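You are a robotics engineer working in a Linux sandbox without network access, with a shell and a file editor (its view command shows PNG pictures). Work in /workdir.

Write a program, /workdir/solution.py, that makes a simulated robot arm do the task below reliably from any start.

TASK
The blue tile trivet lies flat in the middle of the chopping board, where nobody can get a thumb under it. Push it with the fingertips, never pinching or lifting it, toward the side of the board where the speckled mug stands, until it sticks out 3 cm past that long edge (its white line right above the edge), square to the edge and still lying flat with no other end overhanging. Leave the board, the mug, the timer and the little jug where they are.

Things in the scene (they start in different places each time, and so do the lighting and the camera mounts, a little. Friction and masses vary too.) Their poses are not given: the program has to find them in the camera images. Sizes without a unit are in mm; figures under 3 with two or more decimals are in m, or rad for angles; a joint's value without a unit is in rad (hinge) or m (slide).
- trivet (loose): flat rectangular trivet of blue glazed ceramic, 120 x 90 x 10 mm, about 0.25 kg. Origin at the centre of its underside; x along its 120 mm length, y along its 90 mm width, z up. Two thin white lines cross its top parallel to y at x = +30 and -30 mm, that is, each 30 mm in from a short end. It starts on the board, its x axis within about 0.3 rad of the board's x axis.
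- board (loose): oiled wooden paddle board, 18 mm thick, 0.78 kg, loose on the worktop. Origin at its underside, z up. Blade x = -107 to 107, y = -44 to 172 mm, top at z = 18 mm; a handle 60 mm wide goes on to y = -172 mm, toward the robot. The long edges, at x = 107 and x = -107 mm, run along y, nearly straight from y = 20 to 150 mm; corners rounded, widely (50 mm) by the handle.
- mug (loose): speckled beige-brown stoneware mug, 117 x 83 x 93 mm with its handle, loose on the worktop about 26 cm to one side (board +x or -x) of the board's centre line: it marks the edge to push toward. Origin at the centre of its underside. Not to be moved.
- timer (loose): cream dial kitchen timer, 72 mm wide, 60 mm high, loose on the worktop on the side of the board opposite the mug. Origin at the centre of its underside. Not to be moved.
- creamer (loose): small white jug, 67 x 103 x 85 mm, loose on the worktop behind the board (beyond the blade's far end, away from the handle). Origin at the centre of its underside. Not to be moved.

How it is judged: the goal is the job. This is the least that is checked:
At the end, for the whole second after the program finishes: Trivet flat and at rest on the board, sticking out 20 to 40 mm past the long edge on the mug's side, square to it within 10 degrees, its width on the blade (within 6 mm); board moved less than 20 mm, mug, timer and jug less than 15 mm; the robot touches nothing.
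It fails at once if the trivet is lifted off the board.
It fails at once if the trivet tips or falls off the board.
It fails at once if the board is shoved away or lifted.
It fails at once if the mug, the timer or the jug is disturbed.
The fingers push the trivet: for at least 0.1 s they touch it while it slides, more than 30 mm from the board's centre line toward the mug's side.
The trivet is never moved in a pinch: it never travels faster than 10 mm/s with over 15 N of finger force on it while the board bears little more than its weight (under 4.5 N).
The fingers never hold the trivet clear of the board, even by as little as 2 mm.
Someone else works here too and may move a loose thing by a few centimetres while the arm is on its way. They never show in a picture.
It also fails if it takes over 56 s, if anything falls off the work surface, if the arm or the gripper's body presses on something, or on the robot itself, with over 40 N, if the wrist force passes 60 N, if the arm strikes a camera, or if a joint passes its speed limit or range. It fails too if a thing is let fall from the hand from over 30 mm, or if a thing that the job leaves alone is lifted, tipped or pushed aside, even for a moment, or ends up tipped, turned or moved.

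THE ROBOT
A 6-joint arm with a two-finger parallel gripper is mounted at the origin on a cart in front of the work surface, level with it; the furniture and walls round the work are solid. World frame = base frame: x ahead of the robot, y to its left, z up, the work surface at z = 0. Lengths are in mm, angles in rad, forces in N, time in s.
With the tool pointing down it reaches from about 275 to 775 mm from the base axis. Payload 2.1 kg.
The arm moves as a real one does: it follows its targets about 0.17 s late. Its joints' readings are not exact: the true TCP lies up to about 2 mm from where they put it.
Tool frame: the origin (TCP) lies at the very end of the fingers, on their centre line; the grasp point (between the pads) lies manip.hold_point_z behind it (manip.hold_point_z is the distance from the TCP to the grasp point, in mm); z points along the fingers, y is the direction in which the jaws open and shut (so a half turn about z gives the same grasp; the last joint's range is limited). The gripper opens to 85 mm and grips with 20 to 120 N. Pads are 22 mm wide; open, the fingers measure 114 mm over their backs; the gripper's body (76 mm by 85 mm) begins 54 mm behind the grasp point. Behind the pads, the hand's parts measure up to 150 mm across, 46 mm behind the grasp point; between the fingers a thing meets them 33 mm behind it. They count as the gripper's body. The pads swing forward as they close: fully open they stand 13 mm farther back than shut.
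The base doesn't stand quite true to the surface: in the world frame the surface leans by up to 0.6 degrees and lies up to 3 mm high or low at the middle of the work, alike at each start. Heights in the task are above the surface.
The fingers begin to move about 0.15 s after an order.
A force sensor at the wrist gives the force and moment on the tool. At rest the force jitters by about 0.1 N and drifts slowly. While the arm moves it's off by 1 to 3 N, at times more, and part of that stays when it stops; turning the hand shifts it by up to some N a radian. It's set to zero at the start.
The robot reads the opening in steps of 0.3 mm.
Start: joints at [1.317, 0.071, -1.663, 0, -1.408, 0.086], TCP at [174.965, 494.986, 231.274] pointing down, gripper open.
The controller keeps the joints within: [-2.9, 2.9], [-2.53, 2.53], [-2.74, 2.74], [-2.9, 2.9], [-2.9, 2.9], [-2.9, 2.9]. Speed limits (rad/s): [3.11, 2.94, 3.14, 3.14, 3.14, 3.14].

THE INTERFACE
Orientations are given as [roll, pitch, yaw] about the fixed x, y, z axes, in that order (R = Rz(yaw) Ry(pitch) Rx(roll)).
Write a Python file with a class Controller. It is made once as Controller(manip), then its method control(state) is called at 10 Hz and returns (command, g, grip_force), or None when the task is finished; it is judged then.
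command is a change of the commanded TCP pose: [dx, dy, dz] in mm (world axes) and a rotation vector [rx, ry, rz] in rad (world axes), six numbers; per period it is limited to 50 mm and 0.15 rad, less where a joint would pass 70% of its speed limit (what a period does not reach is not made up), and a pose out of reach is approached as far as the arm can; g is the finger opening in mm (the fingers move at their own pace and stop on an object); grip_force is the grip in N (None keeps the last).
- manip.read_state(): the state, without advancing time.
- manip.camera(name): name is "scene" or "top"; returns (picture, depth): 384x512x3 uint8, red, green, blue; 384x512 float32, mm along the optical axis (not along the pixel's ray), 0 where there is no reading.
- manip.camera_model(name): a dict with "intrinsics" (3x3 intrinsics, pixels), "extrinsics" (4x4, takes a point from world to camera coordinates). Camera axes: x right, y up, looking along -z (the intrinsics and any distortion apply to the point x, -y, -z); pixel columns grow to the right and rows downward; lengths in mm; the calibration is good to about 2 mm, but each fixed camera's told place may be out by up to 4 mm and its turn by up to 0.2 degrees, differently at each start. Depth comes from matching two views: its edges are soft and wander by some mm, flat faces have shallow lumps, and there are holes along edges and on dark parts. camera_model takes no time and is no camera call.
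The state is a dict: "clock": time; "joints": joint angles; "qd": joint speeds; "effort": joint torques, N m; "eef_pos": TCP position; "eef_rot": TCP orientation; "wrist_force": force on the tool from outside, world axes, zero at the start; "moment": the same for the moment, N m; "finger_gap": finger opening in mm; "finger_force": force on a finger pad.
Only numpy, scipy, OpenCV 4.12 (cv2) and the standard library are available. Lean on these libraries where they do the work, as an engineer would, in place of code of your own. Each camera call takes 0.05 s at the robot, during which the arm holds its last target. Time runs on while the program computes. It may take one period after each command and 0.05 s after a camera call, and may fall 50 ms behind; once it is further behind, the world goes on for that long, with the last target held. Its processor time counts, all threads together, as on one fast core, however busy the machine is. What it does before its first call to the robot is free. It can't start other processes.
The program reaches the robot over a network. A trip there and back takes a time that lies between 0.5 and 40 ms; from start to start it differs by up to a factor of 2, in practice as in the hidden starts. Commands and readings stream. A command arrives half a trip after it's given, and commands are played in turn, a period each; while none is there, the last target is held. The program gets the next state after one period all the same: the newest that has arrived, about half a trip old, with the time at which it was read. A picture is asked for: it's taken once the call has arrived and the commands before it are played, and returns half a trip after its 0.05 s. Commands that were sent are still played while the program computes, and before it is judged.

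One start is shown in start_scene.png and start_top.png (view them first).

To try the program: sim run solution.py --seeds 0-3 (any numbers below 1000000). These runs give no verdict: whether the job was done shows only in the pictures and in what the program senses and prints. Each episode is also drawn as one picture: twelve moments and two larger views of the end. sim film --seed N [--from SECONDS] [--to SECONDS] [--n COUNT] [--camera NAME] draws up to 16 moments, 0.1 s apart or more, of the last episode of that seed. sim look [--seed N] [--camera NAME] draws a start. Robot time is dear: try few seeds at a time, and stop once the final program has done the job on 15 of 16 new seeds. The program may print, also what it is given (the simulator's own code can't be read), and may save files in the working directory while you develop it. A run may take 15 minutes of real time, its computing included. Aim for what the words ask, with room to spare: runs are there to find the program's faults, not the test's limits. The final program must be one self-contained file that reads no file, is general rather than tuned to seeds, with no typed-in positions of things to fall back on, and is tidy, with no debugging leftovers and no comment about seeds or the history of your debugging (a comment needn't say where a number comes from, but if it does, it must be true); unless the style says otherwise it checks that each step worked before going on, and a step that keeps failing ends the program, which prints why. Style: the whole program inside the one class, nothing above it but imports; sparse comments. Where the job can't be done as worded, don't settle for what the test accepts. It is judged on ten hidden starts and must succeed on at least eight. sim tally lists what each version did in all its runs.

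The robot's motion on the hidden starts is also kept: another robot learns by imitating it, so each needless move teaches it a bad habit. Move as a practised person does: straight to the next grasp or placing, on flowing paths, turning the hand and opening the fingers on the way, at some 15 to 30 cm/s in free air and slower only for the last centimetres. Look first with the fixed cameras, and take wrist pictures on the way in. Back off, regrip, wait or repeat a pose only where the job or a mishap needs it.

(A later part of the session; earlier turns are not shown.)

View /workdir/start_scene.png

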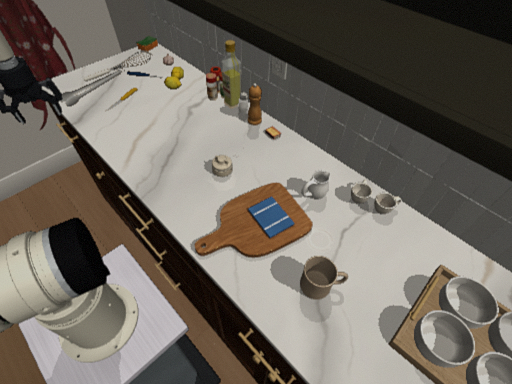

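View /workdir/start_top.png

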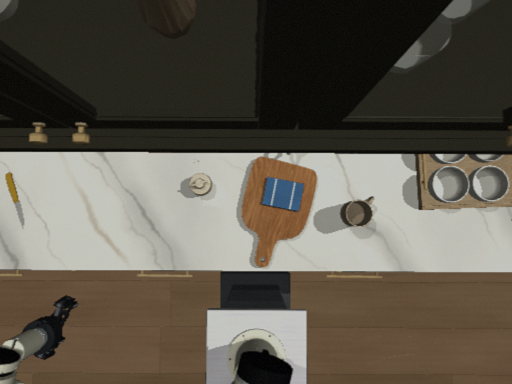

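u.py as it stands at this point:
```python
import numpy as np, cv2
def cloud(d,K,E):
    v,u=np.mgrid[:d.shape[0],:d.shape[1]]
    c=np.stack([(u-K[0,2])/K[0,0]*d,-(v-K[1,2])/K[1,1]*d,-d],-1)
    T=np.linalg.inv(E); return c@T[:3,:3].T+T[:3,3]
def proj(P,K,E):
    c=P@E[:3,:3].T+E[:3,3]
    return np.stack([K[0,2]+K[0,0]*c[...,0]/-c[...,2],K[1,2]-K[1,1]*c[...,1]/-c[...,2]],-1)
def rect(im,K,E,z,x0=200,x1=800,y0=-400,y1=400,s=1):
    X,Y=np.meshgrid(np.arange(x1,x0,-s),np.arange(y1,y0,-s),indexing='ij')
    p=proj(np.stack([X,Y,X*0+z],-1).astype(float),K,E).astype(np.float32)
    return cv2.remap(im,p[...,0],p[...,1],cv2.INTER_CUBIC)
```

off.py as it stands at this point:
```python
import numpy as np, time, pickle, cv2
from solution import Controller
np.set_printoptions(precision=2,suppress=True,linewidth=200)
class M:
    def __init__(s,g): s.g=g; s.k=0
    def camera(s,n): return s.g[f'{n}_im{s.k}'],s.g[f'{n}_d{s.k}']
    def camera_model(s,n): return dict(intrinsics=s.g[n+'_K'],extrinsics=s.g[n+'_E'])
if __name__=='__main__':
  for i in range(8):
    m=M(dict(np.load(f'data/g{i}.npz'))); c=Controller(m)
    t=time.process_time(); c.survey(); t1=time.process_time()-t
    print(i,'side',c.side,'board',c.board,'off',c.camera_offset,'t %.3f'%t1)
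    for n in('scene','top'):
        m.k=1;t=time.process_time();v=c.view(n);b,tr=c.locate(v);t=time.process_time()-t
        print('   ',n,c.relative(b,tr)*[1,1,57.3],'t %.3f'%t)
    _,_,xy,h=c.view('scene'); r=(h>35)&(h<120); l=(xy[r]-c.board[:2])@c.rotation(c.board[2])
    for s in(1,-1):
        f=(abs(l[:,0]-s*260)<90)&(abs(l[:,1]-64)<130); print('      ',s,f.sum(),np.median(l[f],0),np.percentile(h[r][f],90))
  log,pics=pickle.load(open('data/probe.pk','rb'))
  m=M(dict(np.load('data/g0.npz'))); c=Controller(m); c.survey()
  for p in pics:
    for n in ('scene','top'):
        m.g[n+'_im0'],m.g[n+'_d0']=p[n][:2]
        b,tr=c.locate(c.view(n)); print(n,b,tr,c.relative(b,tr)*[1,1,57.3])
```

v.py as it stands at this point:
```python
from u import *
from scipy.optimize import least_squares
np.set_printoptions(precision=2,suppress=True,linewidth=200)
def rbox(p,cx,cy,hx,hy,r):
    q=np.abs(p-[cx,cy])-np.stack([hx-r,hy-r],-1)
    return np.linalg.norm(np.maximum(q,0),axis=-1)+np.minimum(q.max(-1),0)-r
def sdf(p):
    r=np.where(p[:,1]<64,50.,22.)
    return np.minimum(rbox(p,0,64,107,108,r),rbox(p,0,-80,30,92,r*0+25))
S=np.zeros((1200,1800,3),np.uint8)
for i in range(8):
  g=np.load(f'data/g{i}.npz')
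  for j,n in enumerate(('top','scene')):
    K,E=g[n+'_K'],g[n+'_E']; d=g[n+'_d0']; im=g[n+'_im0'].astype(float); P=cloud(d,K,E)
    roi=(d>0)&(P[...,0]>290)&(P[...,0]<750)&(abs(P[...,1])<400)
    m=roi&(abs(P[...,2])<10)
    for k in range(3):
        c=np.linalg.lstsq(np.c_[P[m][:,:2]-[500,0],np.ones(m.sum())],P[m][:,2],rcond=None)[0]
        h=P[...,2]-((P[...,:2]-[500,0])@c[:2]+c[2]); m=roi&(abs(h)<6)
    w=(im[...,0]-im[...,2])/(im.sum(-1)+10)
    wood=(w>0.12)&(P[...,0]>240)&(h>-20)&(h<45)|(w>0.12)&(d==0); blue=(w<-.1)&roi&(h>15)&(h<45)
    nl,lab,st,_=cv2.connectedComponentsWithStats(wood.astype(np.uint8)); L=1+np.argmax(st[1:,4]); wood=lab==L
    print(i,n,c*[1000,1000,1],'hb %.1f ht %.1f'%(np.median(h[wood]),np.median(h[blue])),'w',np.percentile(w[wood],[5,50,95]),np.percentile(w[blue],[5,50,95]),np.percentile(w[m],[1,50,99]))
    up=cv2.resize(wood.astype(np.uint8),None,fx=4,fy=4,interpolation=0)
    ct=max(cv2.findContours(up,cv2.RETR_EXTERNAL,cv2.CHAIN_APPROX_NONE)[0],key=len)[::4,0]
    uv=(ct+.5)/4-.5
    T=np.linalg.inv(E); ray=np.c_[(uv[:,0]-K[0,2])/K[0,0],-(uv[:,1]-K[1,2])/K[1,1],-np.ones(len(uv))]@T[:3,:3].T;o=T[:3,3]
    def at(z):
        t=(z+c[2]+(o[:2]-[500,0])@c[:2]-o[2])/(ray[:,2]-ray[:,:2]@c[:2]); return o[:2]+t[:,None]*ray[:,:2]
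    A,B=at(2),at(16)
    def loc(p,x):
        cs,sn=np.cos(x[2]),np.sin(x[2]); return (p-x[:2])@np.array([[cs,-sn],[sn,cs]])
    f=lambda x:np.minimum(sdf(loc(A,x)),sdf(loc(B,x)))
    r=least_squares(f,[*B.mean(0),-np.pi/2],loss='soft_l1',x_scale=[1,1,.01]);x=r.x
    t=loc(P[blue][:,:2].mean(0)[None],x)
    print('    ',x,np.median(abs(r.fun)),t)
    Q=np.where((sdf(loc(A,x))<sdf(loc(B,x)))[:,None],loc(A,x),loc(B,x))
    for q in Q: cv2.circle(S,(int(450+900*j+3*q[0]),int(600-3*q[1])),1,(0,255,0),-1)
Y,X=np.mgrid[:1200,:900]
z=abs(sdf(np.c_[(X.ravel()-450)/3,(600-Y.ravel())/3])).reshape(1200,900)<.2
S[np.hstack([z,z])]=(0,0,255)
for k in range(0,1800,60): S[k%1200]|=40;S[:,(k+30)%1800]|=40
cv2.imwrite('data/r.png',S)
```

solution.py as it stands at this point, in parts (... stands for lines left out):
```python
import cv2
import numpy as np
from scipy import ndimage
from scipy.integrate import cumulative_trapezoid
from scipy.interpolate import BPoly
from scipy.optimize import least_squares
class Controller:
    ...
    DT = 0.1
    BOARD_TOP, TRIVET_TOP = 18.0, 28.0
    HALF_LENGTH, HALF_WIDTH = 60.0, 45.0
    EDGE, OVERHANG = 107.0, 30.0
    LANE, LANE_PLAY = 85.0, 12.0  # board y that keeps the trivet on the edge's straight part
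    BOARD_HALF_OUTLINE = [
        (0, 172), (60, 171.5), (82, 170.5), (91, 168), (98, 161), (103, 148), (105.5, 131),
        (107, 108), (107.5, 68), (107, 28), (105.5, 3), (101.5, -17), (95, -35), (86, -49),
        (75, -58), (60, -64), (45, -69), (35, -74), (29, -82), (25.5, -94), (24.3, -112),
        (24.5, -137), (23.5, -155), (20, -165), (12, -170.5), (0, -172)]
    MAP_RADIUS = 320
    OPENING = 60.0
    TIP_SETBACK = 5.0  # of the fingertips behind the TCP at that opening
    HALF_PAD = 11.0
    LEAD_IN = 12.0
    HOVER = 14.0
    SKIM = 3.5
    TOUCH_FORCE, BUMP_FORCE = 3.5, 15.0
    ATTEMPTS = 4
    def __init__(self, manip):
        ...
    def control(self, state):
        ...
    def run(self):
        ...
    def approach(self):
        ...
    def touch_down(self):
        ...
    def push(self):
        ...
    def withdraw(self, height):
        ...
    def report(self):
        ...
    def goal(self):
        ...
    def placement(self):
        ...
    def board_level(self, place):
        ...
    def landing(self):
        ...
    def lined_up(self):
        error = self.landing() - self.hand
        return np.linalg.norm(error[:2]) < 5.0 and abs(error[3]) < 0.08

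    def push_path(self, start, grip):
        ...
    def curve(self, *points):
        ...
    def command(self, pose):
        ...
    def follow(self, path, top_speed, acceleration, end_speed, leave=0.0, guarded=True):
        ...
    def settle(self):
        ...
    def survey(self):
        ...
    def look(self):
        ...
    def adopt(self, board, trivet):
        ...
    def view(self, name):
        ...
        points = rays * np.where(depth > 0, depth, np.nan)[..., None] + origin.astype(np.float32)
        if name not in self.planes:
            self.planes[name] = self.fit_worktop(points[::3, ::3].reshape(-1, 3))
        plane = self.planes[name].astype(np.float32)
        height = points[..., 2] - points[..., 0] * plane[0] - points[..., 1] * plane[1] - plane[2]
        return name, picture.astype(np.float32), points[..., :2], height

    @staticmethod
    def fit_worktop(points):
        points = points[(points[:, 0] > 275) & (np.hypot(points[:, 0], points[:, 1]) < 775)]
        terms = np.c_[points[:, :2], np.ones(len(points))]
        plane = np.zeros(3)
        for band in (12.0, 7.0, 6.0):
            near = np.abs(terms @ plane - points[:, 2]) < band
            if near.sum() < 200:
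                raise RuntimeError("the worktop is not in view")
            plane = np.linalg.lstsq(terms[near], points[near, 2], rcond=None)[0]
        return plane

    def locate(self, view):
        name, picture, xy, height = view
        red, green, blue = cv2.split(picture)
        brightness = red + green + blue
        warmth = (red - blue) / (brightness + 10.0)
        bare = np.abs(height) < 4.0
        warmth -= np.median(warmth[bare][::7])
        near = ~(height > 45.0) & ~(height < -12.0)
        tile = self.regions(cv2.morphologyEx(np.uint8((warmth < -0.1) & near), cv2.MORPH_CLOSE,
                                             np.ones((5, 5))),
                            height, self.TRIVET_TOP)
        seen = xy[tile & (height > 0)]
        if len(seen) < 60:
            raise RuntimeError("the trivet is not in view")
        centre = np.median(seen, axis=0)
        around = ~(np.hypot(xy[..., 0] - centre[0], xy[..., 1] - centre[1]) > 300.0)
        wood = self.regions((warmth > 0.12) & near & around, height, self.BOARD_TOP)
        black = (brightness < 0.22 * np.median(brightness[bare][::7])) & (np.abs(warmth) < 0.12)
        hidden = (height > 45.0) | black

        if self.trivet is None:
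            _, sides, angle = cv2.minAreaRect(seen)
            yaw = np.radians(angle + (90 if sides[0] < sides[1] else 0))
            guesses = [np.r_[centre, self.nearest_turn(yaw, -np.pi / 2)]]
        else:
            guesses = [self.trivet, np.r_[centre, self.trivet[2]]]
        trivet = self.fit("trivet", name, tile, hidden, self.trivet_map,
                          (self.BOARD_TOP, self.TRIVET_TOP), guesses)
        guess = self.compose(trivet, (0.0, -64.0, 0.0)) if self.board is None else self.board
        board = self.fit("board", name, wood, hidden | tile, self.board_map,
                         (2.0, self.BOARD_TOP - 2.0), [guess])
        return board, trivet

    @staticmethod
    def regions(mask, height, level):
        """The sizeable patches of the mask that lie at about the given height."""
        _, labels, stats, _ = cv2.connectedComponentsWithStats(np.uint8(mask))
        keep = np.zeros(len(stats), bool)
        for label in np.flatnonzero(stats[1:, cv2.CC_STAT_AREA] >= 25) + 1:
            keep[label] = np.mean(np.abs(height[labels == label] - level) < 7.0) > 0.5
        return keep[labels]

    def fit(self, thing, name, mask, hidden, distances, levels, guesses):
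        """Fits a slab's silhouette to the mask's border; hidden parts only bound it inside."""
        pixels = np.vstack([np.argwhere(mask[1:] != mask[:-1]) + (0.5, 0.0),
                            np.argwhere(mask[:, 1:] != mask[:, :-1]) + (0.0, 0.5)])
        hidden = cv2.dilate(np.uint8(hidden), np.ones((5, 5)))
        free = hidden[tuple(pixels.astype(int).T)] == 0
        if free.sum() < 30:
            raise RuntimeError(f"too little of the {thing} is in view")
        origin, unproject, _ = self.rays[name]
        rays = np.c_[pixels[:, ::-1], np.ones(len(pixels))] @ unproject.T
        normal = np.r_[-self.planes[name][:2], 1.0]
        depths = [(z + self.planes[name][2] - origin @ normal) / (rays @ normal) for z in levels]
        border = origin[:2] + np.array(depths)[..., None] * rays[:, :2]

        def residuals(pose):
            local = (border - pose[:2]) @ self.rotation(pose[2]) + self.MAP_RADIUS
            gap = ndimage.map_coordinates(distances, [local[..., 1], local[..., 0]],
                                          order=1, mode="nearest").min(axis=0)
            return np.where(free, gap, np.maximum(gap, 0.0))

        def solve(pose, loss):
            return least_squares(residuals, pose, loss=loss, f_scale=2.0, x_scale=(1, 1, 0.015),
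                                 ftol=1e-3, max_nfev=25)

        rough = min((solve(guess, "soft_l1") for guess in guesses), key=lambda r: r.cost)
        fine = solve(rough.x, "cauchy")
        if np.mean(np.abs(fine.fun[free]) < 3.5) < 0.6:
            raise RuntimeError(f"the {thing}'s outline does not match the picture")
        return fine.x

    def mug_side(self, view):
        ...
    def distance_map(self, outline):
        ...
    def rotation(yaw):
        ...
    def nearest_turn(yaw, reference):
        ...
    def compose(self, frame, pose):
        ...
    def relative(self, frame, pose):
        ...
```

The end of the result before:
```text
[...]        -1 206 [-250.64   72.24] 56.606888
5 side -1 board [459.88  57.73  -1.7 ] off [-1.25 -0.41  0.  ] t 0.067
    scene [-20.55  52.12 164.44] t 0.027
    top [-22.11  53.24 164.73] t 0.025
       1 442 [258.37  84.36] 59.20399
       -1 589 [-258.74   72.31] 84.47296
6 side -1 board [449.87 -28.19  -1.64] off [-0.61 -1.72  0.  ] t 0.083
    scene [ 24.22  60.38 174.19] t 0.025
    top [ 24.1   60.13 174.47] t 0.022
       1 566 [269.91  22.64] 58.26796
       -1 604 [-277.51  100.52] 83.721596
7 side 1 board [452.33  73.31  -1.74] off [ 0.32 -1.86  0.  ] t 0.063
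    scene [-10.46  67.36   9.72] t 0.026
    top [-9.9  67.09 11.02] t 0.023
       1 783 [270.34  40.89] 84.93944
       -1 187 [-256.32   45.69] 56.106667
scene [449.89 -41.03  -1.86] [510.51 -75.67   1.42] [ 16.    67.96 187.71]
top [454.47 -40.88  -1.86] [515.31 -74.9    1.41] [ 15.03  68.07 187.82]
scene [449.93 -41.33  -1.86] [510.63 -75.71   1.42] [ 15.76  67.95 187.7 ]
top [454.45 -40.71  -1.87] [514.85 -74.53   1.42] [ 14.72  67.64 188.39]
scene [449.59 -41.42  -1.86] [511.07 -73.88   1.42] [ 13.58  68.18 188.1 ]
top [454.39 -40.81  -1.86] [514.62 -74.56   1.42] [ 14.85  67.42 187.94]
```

```bash
cd /workdir; cat > devtail.py <<'E'

import pickle, glob, time
Base = Controller
class Controller(Base):
    def __init__(self, manip):
        super().__init__(manip); self.log=[]; self.pics=[]; self.phase='start'
    def control(self, s):
        r=super().control(s)
        self.log.append((s,self.hand.copy(),self.phase))
        if r is None:
            i=len(glob.glob('/workdir/data/d*.pk')); print('saved',i)
            pickle.dump((self.log,self.pics,{n:self.manip.camera_model(n) for n in('scene','top')}),open(f'/workdir/data/d{i}.pk','wb'))
        return r
    def view(self,name):
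        m=self.manip; outer=self
        class W:
            def camera(s,n):
                r=m.camera(n); outer.pics.append((n,r,outer.phase,outer.state,m.read_state())); return r
            camera_model=staticmethod(m.camera_model)
        self.manip=W()
        try: return super().view(name)
        finally: self.manip=m
    def adopt(self,b,t):
        super().adopt(b,t); o,l,k=self.placement()
        g=self.relative(self.trivet,np.r_[self.state['eef_pos'][:2],0])
        print('%.2f %-8s side %d board %s over %.1f y %.1f skew %.1f  tcp rel %.1f %.1f z-lvl %.1f'%(self.state['clock'],self.phase,self.side,np.round(self.board,2),o,l,np.degrees(k),g[0],g[1],self.state['eef_pos'][2]-self.board_level(self.hand)))
    def approach(self):
        self.phase='approach'; yield from super().approach()
    def touch_down(self):
        self.phase='touch'; yield from super().touch_down()
    def push(self):
        self.phase='push'; yield from super().push()
    def withdraw(self,*a):
        self.phase='withdraw'; yield from super().withdraw(*a)
    def run(self):
        yield from super().run()
        self.phase='truth'; self.look()
        yield from self.follow(self.curve(np.r_[330,self.hand[1],120,self.hand[3]],np.r_[250,300,200,self.hand[3]]),300,600,30)
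        yield from self.settle()
        self.look(); self.adopt(*self.locate(self.view('top')))
E
cat solution.py devtail.py > dev.py; sim run dev.py --seeds 0-0
cat > lg.py <<'E'
import pickle,sys,numpy as np
np.set_printoptions(precision=1,suppress=True,linewidth=200)
log,pics,_=pickle.load(open(f'data/d{sys.argv[1]}.pk','rb'))
for s,h,ph in log:
    if ph!='truth':print('%.2f %-8s'%(s['clock'],ph),h[:3],'%.3f'%h[3],s['eef_pos'],s['wrist_force'],'%.1f %.1f'%(s['finger_gap'],s['finger_force']))
E
python3 lg.py 0
```

```text
seed 0: ran (16.25 s, 0.13 s of it while the program computed)
  peaks (forces smoothed over 0.04 s; joint_speed as a share of its limit): {'wrist_N': 21.26, 'joint_speed': 0.31}
  printed:
    0.00 start    side -1 board [452.29 -40.58  -1.86] over -63.1 y 68.0 skew 7.7  tcp rel 511.7 421.4 z-lvl 215.2
    2.36 approach side -1 board [452.37 -40.88  -1.86] over -62.5 y 67.8 skew 7.7  tcp rel 121.9 145.0 z-lvl 115.6
    3.01 approach side -1 board [452.07 -41.18  -1.86] over -60.2 y 67.8 skew 6.9  tcp rel -12.7 51.8 z-lvl 71.1
    3.66 approach side -1 board [452.15 -41.36  -1.86] over -64.2 y 69.9 skew 8.2  tcp rel -77.3 5.1 z-lvl 18.2
    3.7 s: the trivet is no longer in front of the fingers
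    4.22 approach side -1 board [452.14 -41.29  -1.86] over -64.3 y 69.8 skew 8.5  tcp rel -92.7 3.3 z-lvl 30.9
    4.22 approach side -1 board [452.09 -41.39  -1.86] over -64.2 y 69.6 skew 8.7  tcp rel -92.7 3.4 z-lvl 30.9
    4.72 approach side -1 board [452.14 -41.26  -1.86] over -64.3 y 69.7 skew 8.5  tcp rel -84.6 -0.1 z-lvl 20.7
    6.17 touch    side -1 board [452.18 -41.31  -1.86] over -64.3 y 69.7 skew 8.4  tcp rel -83.0 -0.3 z-lvl -2.7
    6.2 s: the hand met a force of 21 N
    6.82 approach side -1 board [452.21 -41.3   -1.86] over -64.3 y 69.4 skew 8.7  tcp rel -97.9 -0.6 z-lvl 30.9
    6.82 approach side -1 board [452.13 -41.34  -1.86] over -64.2 y 69.5 skew 8.6  tcp rel -97.9 -0.7 z-lvl 30.9
    7.32 approach side -1 board [452.15 -41.22  -1.86] over -64.3 y 69.9 skew 8.5  tcp rel -85.7 -0.1 z-lvl 22.1
    8.77 touch    side -1 board [452.21 -41.31  -1.86] over -64.3 y 69.6 skew 8.4  tcp rel -82.9 -0.2 z-lvl -2.7
    8.8 s: the hand met a force of 21 N
    9.43 approach side -1 board [452.09 -41.37  -1.86] over -64.2 y 69.7 skew 8.6  tcp rel -97.6 -0.6 z-lvl 30.9
    9.43 approach side -1 board [452.29 -41.41  -1.86] over -64.2 y 69.3 skew 8.6  tcp rel -97.7 -0.6 z-lvl 30.9
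    9.93 approach side -1 board [452.   -41.38  -1.86] over -64.2 y 69.9 skew 8.5  tcp rel -85.7 -0.1 z-lvl 22.0
    11.38 touch    side -1 board [452.11 -41.32  -1.86] over -64.3 y 69.8 skew 8.3  tcp rel -82.9 -0.2 z-lvl -2.7
    11.4 s: the hand met a force of 21 N
    Stopped after 4 attempts: the hand met a force of 21 N
    12.03 truth    side -1 board [452.1  -41.43  -1.86] over -64.1 y 69.5 skew 8.7  tcp rel -97.7 -0.5 z-lvl 30.9
    14.78 truth    side -1 board [452.24 -40.74  -1.86] over -62.7 y 68.0 skew 7.7  tcp rel 329.5 316.9 z-lvl 184.4
    14.78 truth    side -1 board [456.88 -40.4   -1.86] over -62.0 y 68.2 skew 7.9  tcp rel 327.7 321.8 z-lvl 184.4
    saved 0
seed 0 drawn, picture: /workdir/pics/film_10_0.png
1 run
0.00 approach [176.7 491.4 230.3] 1.232 [174.9 495.  231.1] [0. 0. 0.] 85.4 0.0
0.26 approach [180.2 484.4 228.9] 1.234 [175.  494.9 231.1] [-0.1  0.5  0. ] 85.4 0.0
0.36 approach [185.5 473.8 226.7] 1.237 [175.9 493.1 230.7] [-0.7  0.9  0.6] 79.7 0.0
0.46 approach [192.5 459.8 223.7] 1.241 [178.5 487.6 229.3] [-0.4  0.3  0.2] 66.3 0.0
0.56 approach [201.2 442.2 220. ] 1.246 [183.  478.7 227.6] [-1.1  1.5 -0.9] 60.0 0.0
0.66 approach [211.8 421.1 215.4] 1.252 [189.3 466.4 225.3] [-0.8  1.1  0.3] 60.0 0.0
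0.76 approach [224.  396.5 210.1] 1.259 [197.2 450.8 222.2] [-2.8 -0.9  1.3] 60.0 0.0
0.86 approach [236.3 371.9 204.8] 1.266 [206.8 431.8 218.2] [ 0.5 -1.5 -0.1] 60.0 0.0
0.96 approach [248.5 347.3 199.3] 1.273 [218.1 409.4 213.5] [-1.7 -0.8 -0.4] 60.0 0.0
1.06 approach [260.8 322.8 193.8] 1.280 [230.2 385.4 208.5] [-0.5  1.4 -0.1] 60.0 0.0
1.16 approach [273.  298.2 188.3] 1.287 [242.5 361.  203.3] [ 0.4  0.5 -0.1] 60.0 0.0
1.26 approach [285.3 273.7 182.6] 1.294 [254.8 336.5 197.9] [-1.   0.3 -0.1] 60.0 0.0
1.36 approach [297.5 249.1 176.9] 1.301 [267.  312.  192.3] [-0.3  2.9 -1.5] 60.0 0.0
1.46 approach [309.7 224.6 171.1] 1.308 [279.3 287.5 186.7] [-0.1 -0.2 -1.2] 60.0 0.0
1.56 approach [321.9 200.1 165.2] 1.315 [291.5 263.  181. ] [-1.5  1.1  0.3] 60.0 0.0
1.66 approach [334.1 175.7 159.1] 1.322 [303.7 238.6 175.2] [0.5 0.3 0.9] 60.0 0.0
1.76 approach [346.3 151.2 153. ] 1.329 [316.  214.1 169.4] [-0.6  1.1 -1.4] 60.0 0.0
1.86 approach [358.5 126.8 146.7] 1.336 [328.2 189.7 163.4] [ 1.2 -1.3 -0.5] 60.0 0.0
1.96 approach [370.6 102.4 140.3] 1.343 [340.5 165.4 157.7] [ 1.2 -1.2 -0.3] 60.0 0.0
2.06 approach [382.8  78.1 133.7] 1.350 [352.7 141.  151.8] [0.1 0.3 0.2] 60.0 0.0
2.16 approach [394.9  53.8 126.9] 1.357 [364.5 116.4 145.1] [-1.4  0.5 -0.8] 60.0 0.0
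2.26 approach [407.   29.5 119.9] 1.364 [376.2  91.9 138.1] [0.5 1.  1.2] 60.0 0.0
2.36 approach [419.1   5.2 113.1] 1.371 [388.3  67.6 131.6] [-1.1  0.7 -0.7] 60.0 0.0
2.51 approach [431.2 -19.  105.9] 1.378 [403.2  35.5 122.1] [-1.7 -0.9 -1.5] 60.0 0.0
2.61 approach [443.3 -43.1  98.2] 1.384 [413.2  17.  117.3] [-0.7  0.1 -0.5] 60.0 0.0
2.71 approach [455.2 -67.   89.9] 1.391 [424.8  -5.4 111.1] [-0.6  1.5 -1.4] 60.0 0.0
2.81 approach [467.  -90.6  80.7] 1.398 [436.5 -29.2 103.7] [ 0.2  0.1 -0.7] 60.0 0.0
2.91 approach [ 477.6 -111.8   71.3] 1.404 [448.4 -53.2  95.7] [ 0.5 -0.7 -0.4] 60.0 0.0
3.01 approach [ 486.  -128.6   61.6] 1.403 [460.1 -76.9  87. ] [-2.4 -2.1  0.4] 60.0 0.0
3.16 approach [ 492.4 -141.4   52.2] 1.402 [ 473.3 -106.1   73.8] [-1.  -0.2 -1.2] 60.0 0.0
3.26 approach [ 496.7 -149.9   43.2] 1.401 [ 480.8 -120.1   67. ] [0.6 0.5 0.5] 60.0 0.0
3.36 approach [ 498.7 -154.1   35.4] 1.401 [ 487.9 -133.8   58.5] [-0.3 -1.5 -0.5] 60.0 0.0
3.46 approach [ 499.2 -155.    30.4] 1.400 [ 492.8 -144.5   49. ] [-0.2  0.2  0.4] 60.0 0.0
3.56 approach [ 499.2 -155.    29.9] 1.400 [ 496.  -151.    40.4] [ 0.3 -1.4 -0.8] 60.0 0.0
3.66 withdraw [ 498.6 -158.7   31.4] 1.400 [ 497.6 -153.7   34.1] [-0.6 -0.5 -1.2] 60.0 0.0
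3.82 withdraw [ 497.7 -165.    36.2] 1.400 [ 498.8 -154.6   31.1] [ 0.2  0.4 -0.3] 60.0 0.0
3.92 withdraw [ 497.1 -169.1   44.5] 1.400 [ 499.3 -156.8   32. ] [ 0.1  0.6 -0.9] 60.0 0.0
4.02 withdraw [ 497.  -169.8   49.8] 1.400 [ 498.1 -161.5   34.4] [-0.9  1.3 -0.1] 60.0 0.0
4.12 withdraw [ 497.  -169.8   51. ] 1.400 [ 497.3 -166.4   40.3] [ 0.2 -1.  -0.1] 60.0 0.0
4.22 approach [ 498.6 -166.7   46.8] 1.410 [ 497.5 -169.1   46.9] [ 0.2 -0.6  0.7] 60.0 0.0
4.42 approach [ 501.1 -162.2   38.9] 1.424 [ 497.4 -169.7   51. ] [-0.5  0.1 -0.3] 60.0 0.0
4.52 approach [ 502.1 -160.2   32.3] 1.430 [ 498.2 -168.3   49.2] [-0.4 -0.2 -0.2] 60.0 0.0
4.62 approach [ 502.2 -160.1   29.9] 1.430 [ 500.4 -164.8   43.5] [-0.6 -0.3 -0. ] 60.0 0.0
4.72 touch    [ 502.2 -160.1   27.4] 1.430 [ 501.8 -161.7   36.6] [-0.4 -0.1  0.1] 60.0 0.0
4.87 touch    [ 502.2 -160.1   24.9] 1.430 [ 501.9 -160.1   30.7] [-0.3 -0.2 -0.1] 60.0 0.0
4.97 touch    [ 502.2 -160.1   22.4] 1.430 [ 502.4 -160.2   29.1] [-0.2  0.1  0.2] 60.0 0.0
5.07 touch    [ 502.2 -160.1   19.9] 1.430 [ 502.5 -160.2   26.9] [-0.2 -0.4 -0.7] 60.0 0.0
5.17 touch    [ 502.2 -160.1   18.9] 1.430 [ 502.3 -160.2   24.2] [-1.  -1.2 -0.5] 60.0 0.0
5.27 touch    [ 502.2 -160.1   17.9] 1.430 [ 502.2 -160.1   21.6] [ 0.  -0.7  0.1] 60.0 0.0
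5.37 touch    [ 502.2 -160.1   16.9] 1.430 [ 502.1 -160.1   19.8] [-0.3  0.2  0. ] 60.0 0.0
5.47 touch    [ 502.2 -160.1   15.9] 1.430 [ 502.2 -160.    18.8] [-0.6  0.1  0.1] 60.0 0.0
5.57 touch    [ 502.2 -160.1   14.9] 1.430 [ 502.3 -160.    17.8] [-0.6 -0.3  0.2] 60.0 0.0
5.67 touch    [ 502.2 -160.1   13.9] 1.430 [ 502.3 -160.    16.8] [-0.1  0.1  0.4] 60.0 0.0
5.77 touch    [ 502.2 -160.1   12.9] 1.430 [ 502.3 -160.    15.7] [-0.  -0.1 -0.1] 60.0 0.0
5.87 touch    [ 502.2 -160.1   11.9] 1.430 [ 502.3 -160.    14.7] [-0.1 -0.   0.1] 60.0 0.0
5.97 touch    [ 502.2 -160.1   10.9] 1.430 [ 502.2 -160.    13.7] [ 0.1 -0.2  0.5] 60.0 0.0
6.07 touch    [ 502.2 -160.1   16.7] 1.430 [ 502.2 -160.    13.2] [-1.6  2.4 18.6] 60.0 9.2
6.17 withdraw [ 501.7 -163.6   18.4] 1.430 [ 502.3 -160.    13.2] [-3.6  2.7 21.1] 60.0 10.6
6.32 withdraw [ 500.9 -169.2   24. ] 1.430 [ 501.8 -160.    14.6] [-0.7  0.1  0. ] 60.0 0.0
6.42 withdraw [ 500.2 -173.5   35.2] 1.430 [ 501.1 -161.6   16.6] [-1.1  0.7 -0.9] 60.0 0.0
6.52 withdraw [ 500.1 -174.7   44.5] 1.430 [ 500.5 -166.    21.1] [-1.6 -0.7 -1.2] 60.0 0.0
6.62 withdraw [ 500.  -174.9   49.8] 1.430 [ 500.1 -170.8   29.5] [-0.7  0.4 -0.4] 60.0 0.0
6.72 withdraw [ 500.  -174.9   51. ] 1.430 [ 500.4 -173.8   39.5] [ 0.4 -0.7  0.8] 60.0 0.0
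6.82 approach [ 500.6 -170.6   47.7] 1.430 [ 500.7 -174.9   46.9] [-0.3 -0.2 -0.2] 60.0 0.0
7.02 approach [ 501.5 -164.    40.9] 1.430 [ 500.3 -174.8   50.7] [-0.7  0.  -0.3] 60.0 0.0
7.12 approach [ 502.  -160.4   33.7] 1.429 [ 501.1 -172.9   49.9] [-0.7  0.3  0.9] 60.0 0.0
7.22 approach [ 502.1 -160.    29.9] 1.429 [ 501.8 -167.8   45. ] [-0.6  1.  -0.1] 60.0 0.0
7.32 touch    [ 502.1 -160.    27.4] 1.429 [ 501.9 -162.8   38. ] [ 0.2  0.5 -0.1] 60.0 0.0
7.47 touch    [ 502.1 -160.    24.9] 1.429 [ 501.7 -160.1   31. ] [-0.4  0.2 -0.4] 60.0 0.0
7.57 touch    [ 502.1 -160.    22.4] 1.429 [ 502.1 -160.1   28.9] [ 0.1  0.4 -0.2] 60.0 0.0
7.67 touch    [ 502.1 -160.    19.9] 1.429 [ 502.3 -160.1   26.7] [-0.4  0.5 -0.7] 60.0 0.0
7.77 touch    [ 502.1 -160.    18.9] 1.429 [ 502.2 -160.1   24.1] [-0.3  0.6 -0.1] 60.0 0.0
7.87 touch    [ 502.1 -160.    17.9] 1.429 [ 502.1 -160.1   21.6] [0.1 0.2 0.3] 60.0 0.0
7.97 touch    [ 502.1 -160.    16.9] 1.429 [ 502.  -160.    19.8] [-0.4  0.1 -0.1] 60.0 0.0
8.07 touch    [ 502.1 -160.    15.9] 1.429 [ 502.1 -160.    18.7] [-0.4  0.5  0.1] 60.0 0.0
8.17 touch    [ 502.1 -160.    14.9] 1.429 [ 502.2 -159.9   17.8] [-0.6  0.2  0.1] 60.0 0.0
8.27 touch    [ 502.1 -160.    13.9] 1.429 [ 502.2 -159.9   16.8] [-0.3  0.3  0.1] 60.0 0.0
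8.37 touch    [ 502.1 -160.    12.9] 1.429 [ 502.1 -159.9   15.7] [-0.6 -0.5  0.1] 60.0 0.0
8.47 touch    [ 502.1 -160.    11.9] 1.429 [ 502.1 -159.9   14.7] [-0.8 -0.   0.3] 60.0 0.0
8.57 touch    [ 502.1 -160.    10.9] 1.429 [ 502.1 -159.9   13.7] [-0.1  0.2 -0.1] 60.0 0.0
8.67 touch    [ 502.1 -160.    16.8] 1.429 [ 502.1 -159.9   13.3] [-2.   0.8 18.7] 60.0 9.4
8.77 withdraw [ 501.6 -163.5   18.4] 1.429 [ 502.2 -159.9   13.2] [-3.5  1.6 21.1] 60.0 10.6
8.93 withdraw [ 500.8 -169.1   24. ] 1.429 [ 501.7 -159.8   14.8] [-0.7  0.2  0.3] 60.0 0.0
9.03 withdraw [ 500.1 -173.4   35.2] 1.429 [ 501.  -161.4   16.6] [-0.6  0.   0.2] 60.0 0.0
9.12 withdraw [ 500.  -174.6   44.5] 1.429 [ 500.5 -165.7   21.1] [-0.1  0.1  0.2] 60.0 0.0
9.22 withdraw [ 499.9 -174.8   49.8] 1.429 [ 500.  -170.6   29.5] [-1.1 -0.4 -1.4] 60.0 0.0
9.32 withdraw [ 499.9 -174.8   51. ] 1.429 [ 500.3 -173.6   39.5] [0.3 0.2 0.1] 60.0 0.0
9.43 approach [ 500.6 -170.5   47.6] 1.429 [ 500.6 -174.6   46.9] [-0.4  0.2  1.1] 60.0 0.0
9.62 approach [ 501.5 -164.    40.8] 1.429 [ 500.2 -174.6   50.7] [-0.1 -0.2 -0. ] 60.0 0.0
9.72 approach [ 502.  -160.4   33.7] 1.429 [ 501.  -172.7   49.9] [-0.6 -0.6 -0.4] 60.0 0.0
9.82 approach [ 502.1 -160.    29.9] 1.429 [ 501.7 -167.7   44.9] [0.5 0.2 0.1] 60.0 0.0
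9.93 touch    [ 502.1 -160.    27.4] 1.429 [ 501.8 -162.7   37.9] [-0.3  0.7 -0.6] 60.0 0.0
10.07 touch    [ 502.1 -160.    24.9] 1.429 [ 501.7 -160.1   30.9] [-0.6  0.8 -0.3] 60.0 0.0
10.18 touch    [ 502.1 -160.    22.4] 1.429 [ 502.1 -160.1   28.9] [-0.2  0.6  0.2] 60.0 0.0
10.28 touch    [ 502.1 -160.    19.9] 1.429 [ 502.2 -160.1   26.7] [-0.7 -0.5  0.1] 60.0 0.0
10.38 touch    [ 502.1 -160.    18.9] 1.429 [ 502.2 -160.1   24.1] [-0.3 -0.2  0. ] 60.0 0.0
10.47 touch    [ 502.1 -160.    17.9] 1.429 [ 502.1 -160.    21.6] [0.1 0.3 0.1] 60.0 0.0
10.57 touch    [ 502.1 -160.    16.9] 1.429 [ 502.  -160.    19.8] [-0.6  0.1  0.3] 60.0 0.0
10.68 touch    [ 502.1 -160.    15.9] 1.429 [ 502.1 -160.    18.7] [-0.2  0.   0.6] 60.0 0.0
10.78 touch    [ 502.1 -160.    14.9] 1.429 [ 502.2 -160.    17.8] [-0.6 -0.   0.4] 60.0 0.0
10.88 touch    [ 502.1 -160.    13.9] 1.429 [ 502.2 -159.9   16.8] [-0.5  0.1  0.3] 60.0 0.0
10.97 touch    [ 502.1 -160.    12.9] 1.429 [ 502.1 -159.9   15.7] [-0.2 -0.1  0.1] 60.0 0.0
11.07 touch    [ 502.1 -160.    11.9] 1.429 [ 502.1 -159.9   14.7] [-0.5  0.3 -0.5] 60.0 0.0
11.18 touch    [ 502.1 -160.    10.9] 1.429 [ 502.1 -159.9   13.7] [-1.   0.1 -0.5] 60.0 0.0
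11.28 touch    [ 502.1 -160.    16.7] 1.429 [ 502.1 -159.9   13.2] [-2.4  1.5 18.4] 60.0 9.3
11.38 withdraw [ 501.6 -163.5   18.4] 1.429 [ 502.2 -159.9   13.2] [-3.9  1.4 20.6] 60.0 10.6
11.53 withdraw [ 500.7 -169.1   24. ] 1.429 [ 501.7 -159.9   14.6] [-0.6  0.1 -0.8] 60.0 0.0
11.62 withdraw [ 500.1 -173.4   35.2] 1.429 [ 501.  -161.4   16.6] [-0.8  0.1  0.2] 60.0 0.0
11.72 withdraw [ 499.9 -174.6   44.5] 1.429 [ 500.4 -165.8   21.1] [ 0.1 -0.6  0.4] 60.0 0.0
11.82 withdraw [ 499.9 -174.8   49.8] 1.429 [ 500.  -170.6   29.5] [-1.6 -0.6  0.1] 60.0 0.0
11.93 withdraw [ 499.9 -174.8   51. ] 1.429 [ 500.3 -173.7   39.5] [ 0.6 -1.   0.5] 60.0 0.0
```

```bash
cd /workdir; cat > show.py <<'E'
import pickle,sys,numpy as np,cv2
from solution import Controller
from u import proj
def replay(i,sel=None,draw=True):
    log,pics,cm=pickle.load(open(f'data/d{i}.pk','rb'))
    class M:
        def camera(s,n): return s.q.pop(0)
        def camera_model(s,n): return cm[n]
    m=M(); c=Controller(m); m.q=[pics[0][1],pics[1][1]]; c.survey(); tiles=[]
    rec=[]; f0=c.fit
    def fit(thing,name,mask,hidden,*a):
        rec.append((mask,hidden)); return f0(thing,name,mask,hidden,*a)
    c.fit=fit
    for k,(n,r,ph,s0,s1) in enumerate(pics):
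        if k==0: continue
        m.q=[r]; rec.clear()
        try: c.adopt(*c.locate(c.view(n)))
        except RuntimeError as e: print(e)
        o,l,sk=c.placement(); print(i,k,n,ph,'%.1f %.1f %.1f'%(o,l,np.degrees(sk)),np.round(c.board,2))
        if sel and k not in sel: continue
        K,E=cm[n]['intrinsics'],cm[n]['extrinsics']
        u,v=proj(np.r_[c.compose(c.board,(0,40,0))[:2],20],K,E).astype(int); S=4;R=62
        im=cv2.resize(r[0][v-R:v+R,u-R:u+R,::-1],None,fx=S,fy=S,interpolation=0)
        mk=np.zeros(r[0].shape,np.uint8)
        if rec: mk[...,0]=rec[0][0]*255; mk[...,1]=rec[0][1]*110
        if len(rec)>1: mk[...,2]=rec[1][0]*200
        mk=cv2.resize(mk[v-R:v+R,u-R:u+R],None,fx=S,fy=S,interpolation=0)
        pts=np.array([c.compose(c.trivet-c.camera_offset,(a*60,b*45,0))[:2] for a,b in((1,1),(-1,1),(-1,-1),(1,-1))])
        p=proj(np.c_[pts,np.c_[pts,np.ones(4)]@c.planes[n]+28],K,E)
        cv2.polylines(mk,[np.int32((p-[u-R,v-R]+.5)*S)],True,(255,255,255))
        tiles.append(np.vstack([im,mk]))
    return tiles
if __name__=='__main__':
    cv2.imwrite('data/r.png',np.hstack(replay(sys.argv[1],[int(a) for a in sys.argv[2:]])))
E
python3 show.py 0 1 3 4 8
```

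View /workdir/data/r.png

```text
0 1 scene start -63.1 68.0 7.7 [452.29 -40.58  -1.86]
0 2 scene approach -62.5 67.8 7.7 [452.37 -40.88  -1.86]
0 3 scene approach -60.2 67.8 6.9 [452.07 -41.18  -1.86]
0 4 scene approach -64.2 69.9 8.2 [452.15 -41.36  -1.86]
0 5 scene approach -64.3 69.8 8.5 [452.14 -41.29  -1.86]
0 6 scene approach -64.2 69.6 8.7 [452.09 -41.39  -1.86]
0 7 scene approach -64.3 69.7 8.5 [452.14 -41.26  -1.86]
0 8 scene touch -64.3 69.7 8.4 [452.18 -41.31  -1.86]
0 9 scene approach -64.3 69.4 8.7 [452.21 -41.3   -1.86]
0 10 scene approach -64.2 69.5 8.6 [452.13 -41.34  -1.86]
0 11 scene approach -64.3 69.9 8.5 [452.15 -41.22  -1.86]
0 12 scene touch -64.3 69.6 8.4 [452.21 -41.31  -1.86]
0 13 scene approach -64.2 69.7 8.6 [452.09 -41.37  -1.86]
0 14 scene approach -64.2 69.3 8.6 [452.29 -41.41  -1.86]
0 15 scene approach -64.2 69.9 8.5 [452.   -41.38  -1.86]
0 16 scene touch -64.3 69.8 8.3 [452.11 -41.32  -1.86]
0 17 scene truth -64.1 69.5 8.7 [452.1  -41.43  -1.86]
0 18 scene truth -62.7 68.0 7.7 [452.24 -40.74  -1.86]
0 19 top truth -62.0 68.2 7.9 [456.88 -40.4   -1.86]
```

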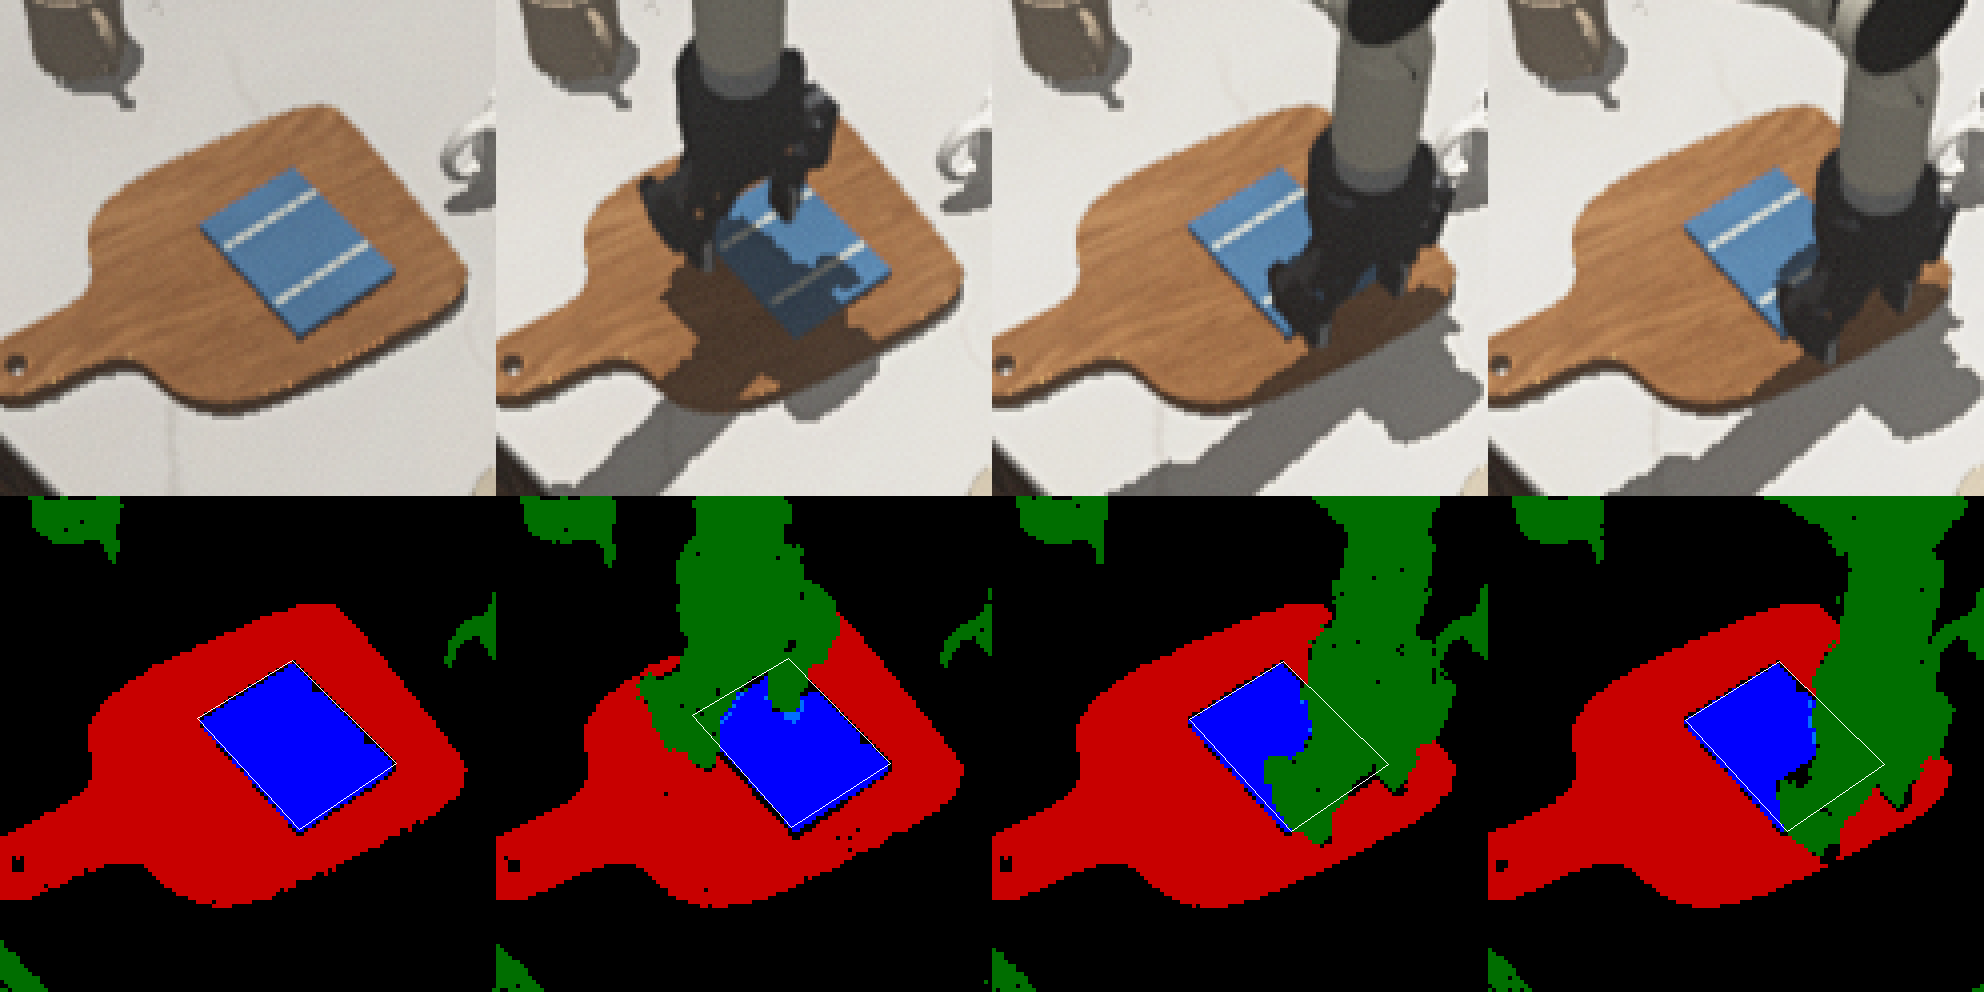

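```bash
cd /workdir; python3 - <<'E'
s=open('solution.py').read()
a=s.index("        tile = self.regions(cv2.morph"); b=s.index("        seen = xy[tile")
s=s[:a]+'''        brown, cold = (warmth > 0.12) & near, (warmth < -0.08) & near
        # Pixels that blend blue with wood go to the nearer colour; closing fills the white lines.
        blend = self.grown(brown, 3) & self.grown(cold, 3) & (warmth < 0.02)
        tile = cv2.morphologyEx(np.uint8(cold | blend), cv2.MORPH_CLOSE, np.ones((5, 5)))
        tile = self.regions(tile, height, self.TRIVET_TOP)
'''+s[b:]
s=s.replace("self.regions((warmth > 0.12) & near & around,","self.regions(brown & around,")
s=s.replace('''        hidden = cv2.dilate(np.uint8(hidden), np.ones((5, 5)))
        free = hidden[tuple(pixels.astype(int).T)] == 0
''','''        free = ~self.grown(hidden, 5)[tuple(pixels.astype(int).T)]
''')
s=s.replace('''    @staticmethod
    def regions(''','''    @staticmethod
    def grown(mask, size):
        return cv2.dilate(np.uint8(mask), np.ones((size, size))) > 0

    @staticmethod
    def regions(''')
s=s.replace('''        self.look()
        if level > expected''','''        self.look()
        yield self.command(self.hand)
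        if level > expected''')
s=s.replace("< 5.0 and abs(error[3]) < 0.08","< 7.0 and abs(error[3]) < 0.1")
s=s.replace("else 10.0","else 9.0")
open('solution.py','w').write(s)
E
python3 show.py 0 1 3 4 8; python3 off.py | grep -v '^       '
```

```text
0 1 scene start -63.4 67.7 7.6 [452.44 -40.56  -1.86]
0 2 scene approach -63.1 67.6 7.7 [452.52 -40.87  -1.86]
0 3 scene approach -62.0 67.4 8.0 [452.22 -41.17  -1.86]
0 4 scene approach -63.2 69.0 7.7 [452.3  -41.34  -1.86]
0 5 scene approach -63.1 68.9 8.3 [452.3  -41.28  -1.86]
0 6 scene approach -63.0 68.8 8.6 [452.25 -41.37  -1.86]
0 7 scene approach -63.1 69.0 8.3 [452.29 -41.25  -1.86]
0 8 scene touch -63.2 69.0 8.2 [452.34 -41.3   -1.86]
0 9 scene approach -63.1 68.7 8.4 [452.37 -41.28  -1.86]
0 10 scene approach -63.0 68.7 8.3 [452.28 -41.32  -1.86]
0 11 scene approach -63.1 69.0 8.3 [452.31 -41.2   -1.86]
0 12 scene touch -63.2 68.9 8.1 [452.36 -41.3   -1.86]
0 13 scene approach -62.9 68.8 8.4 [452.24 -41.36  -1.86]
0 14 scene approach -63.0 68.6 8.2 [452.44 -41.4   -1.86]
0 15 scene approach -62.9 69.1 8.3 [452.15 -41.37  -1.86]
0 16 scene touch -63.2 68.9 8.2 [452.27 -41.3   -1.86]
0 17 scene truth -62.9 68.6 8.5 [452.25 -41.41  -1.86]
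0 18 scene truth -63.2 67.8 7.7 [452.39 -40.72  -1.86]
0 19 top truth -62.2 68.1 7.8 [457.03 -40.39  -1.86]
0 side -1 board [452.43 -40.58  -1.86] off [2.54 0.45 0.  ] t 0.100
    scene [ 16.4   67.75 187.64] t 0.039
    top [ 15.27  68.15 187.86] t 0.035
1 side -1 board [440.12 -32.85  -1.82] off [ 1.62 -2.19  0.  ] t 0.074
    scene [  5.74  63.09 164.6 ] t 0.031
    top [  4.69  63.01 164.84] t 0.027
2 side 1 board [448.28  84.69  -1.3 ] off [-2.41  1.43  0.  ] t 0.074
    scene [-9.11 53.76 -2.68] t 0.029
    top [-8.61 54.33 -2.77] t 0.026
3 side 1 board [433.33 -47.78  -1.52] off [-0.76 -1.86  0.  ] t 0.077
    scene [-19.08  54.71 -11.9 ] t 0.030
    top [-20.35  54.95 -11.86] t 0.025
4 side 1 board [459.48   4.25  -1.82] off [-1.31 -0.05  0.  ] t 0.070
    scene [  5.78  53.23 -11.22] t 0.027
    top [  5.15  52.83 -11.2 ] t 0.026
5 side -1 board [459.39  57.46  -1.7 ] off [-1.74 -0.68  0.  ] t 0.077
    scene [-21.14  52.92 164.51] t 0.032
    top [-22.04  53.15 164.71] t 0.027
6 side -1 board [449.9  -28.06  -1.64] off [-0.58 -1.58  0.  ] t 0.074
    scene [ 24.74  60.39 174.  ] t 0.027
    top [ 24.43  60.14 174.02] t 0.025
7 side 1 board [452.34  73.65  -1.74] off [ 0.32 -1.52  0.  ] t 0.069
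    scene [-9.72 67.29 11.07] t 0.026
    top [-9.99 66.78 11.42] t 0.025
scene [449.89 -41.03  -1.86] [510.17 -76.     1.42] [ 16.41  67.72 187.67]
top [454.47 -40.88  -1.86] [515.25 -75.11   1.41] [ 15.25  68.07 187.81]
scene [449.93 -41.33  -1.86] [510.04 -75.98   1.42] [ 16.19  67.47 187.66]
top [454.45 -40.71  -1.87] [515.   -75.04   1.41] [ 15.17  67.94 188.05]
scene [449.59 -41.42  -1.86] [510.   -75.35   1.42] [ 15.3   67.58 187.95]
top [454.39 -40.81  -1.86] [515.23 -75.16   1.41] [ 15.25  68.18 187.86]
```

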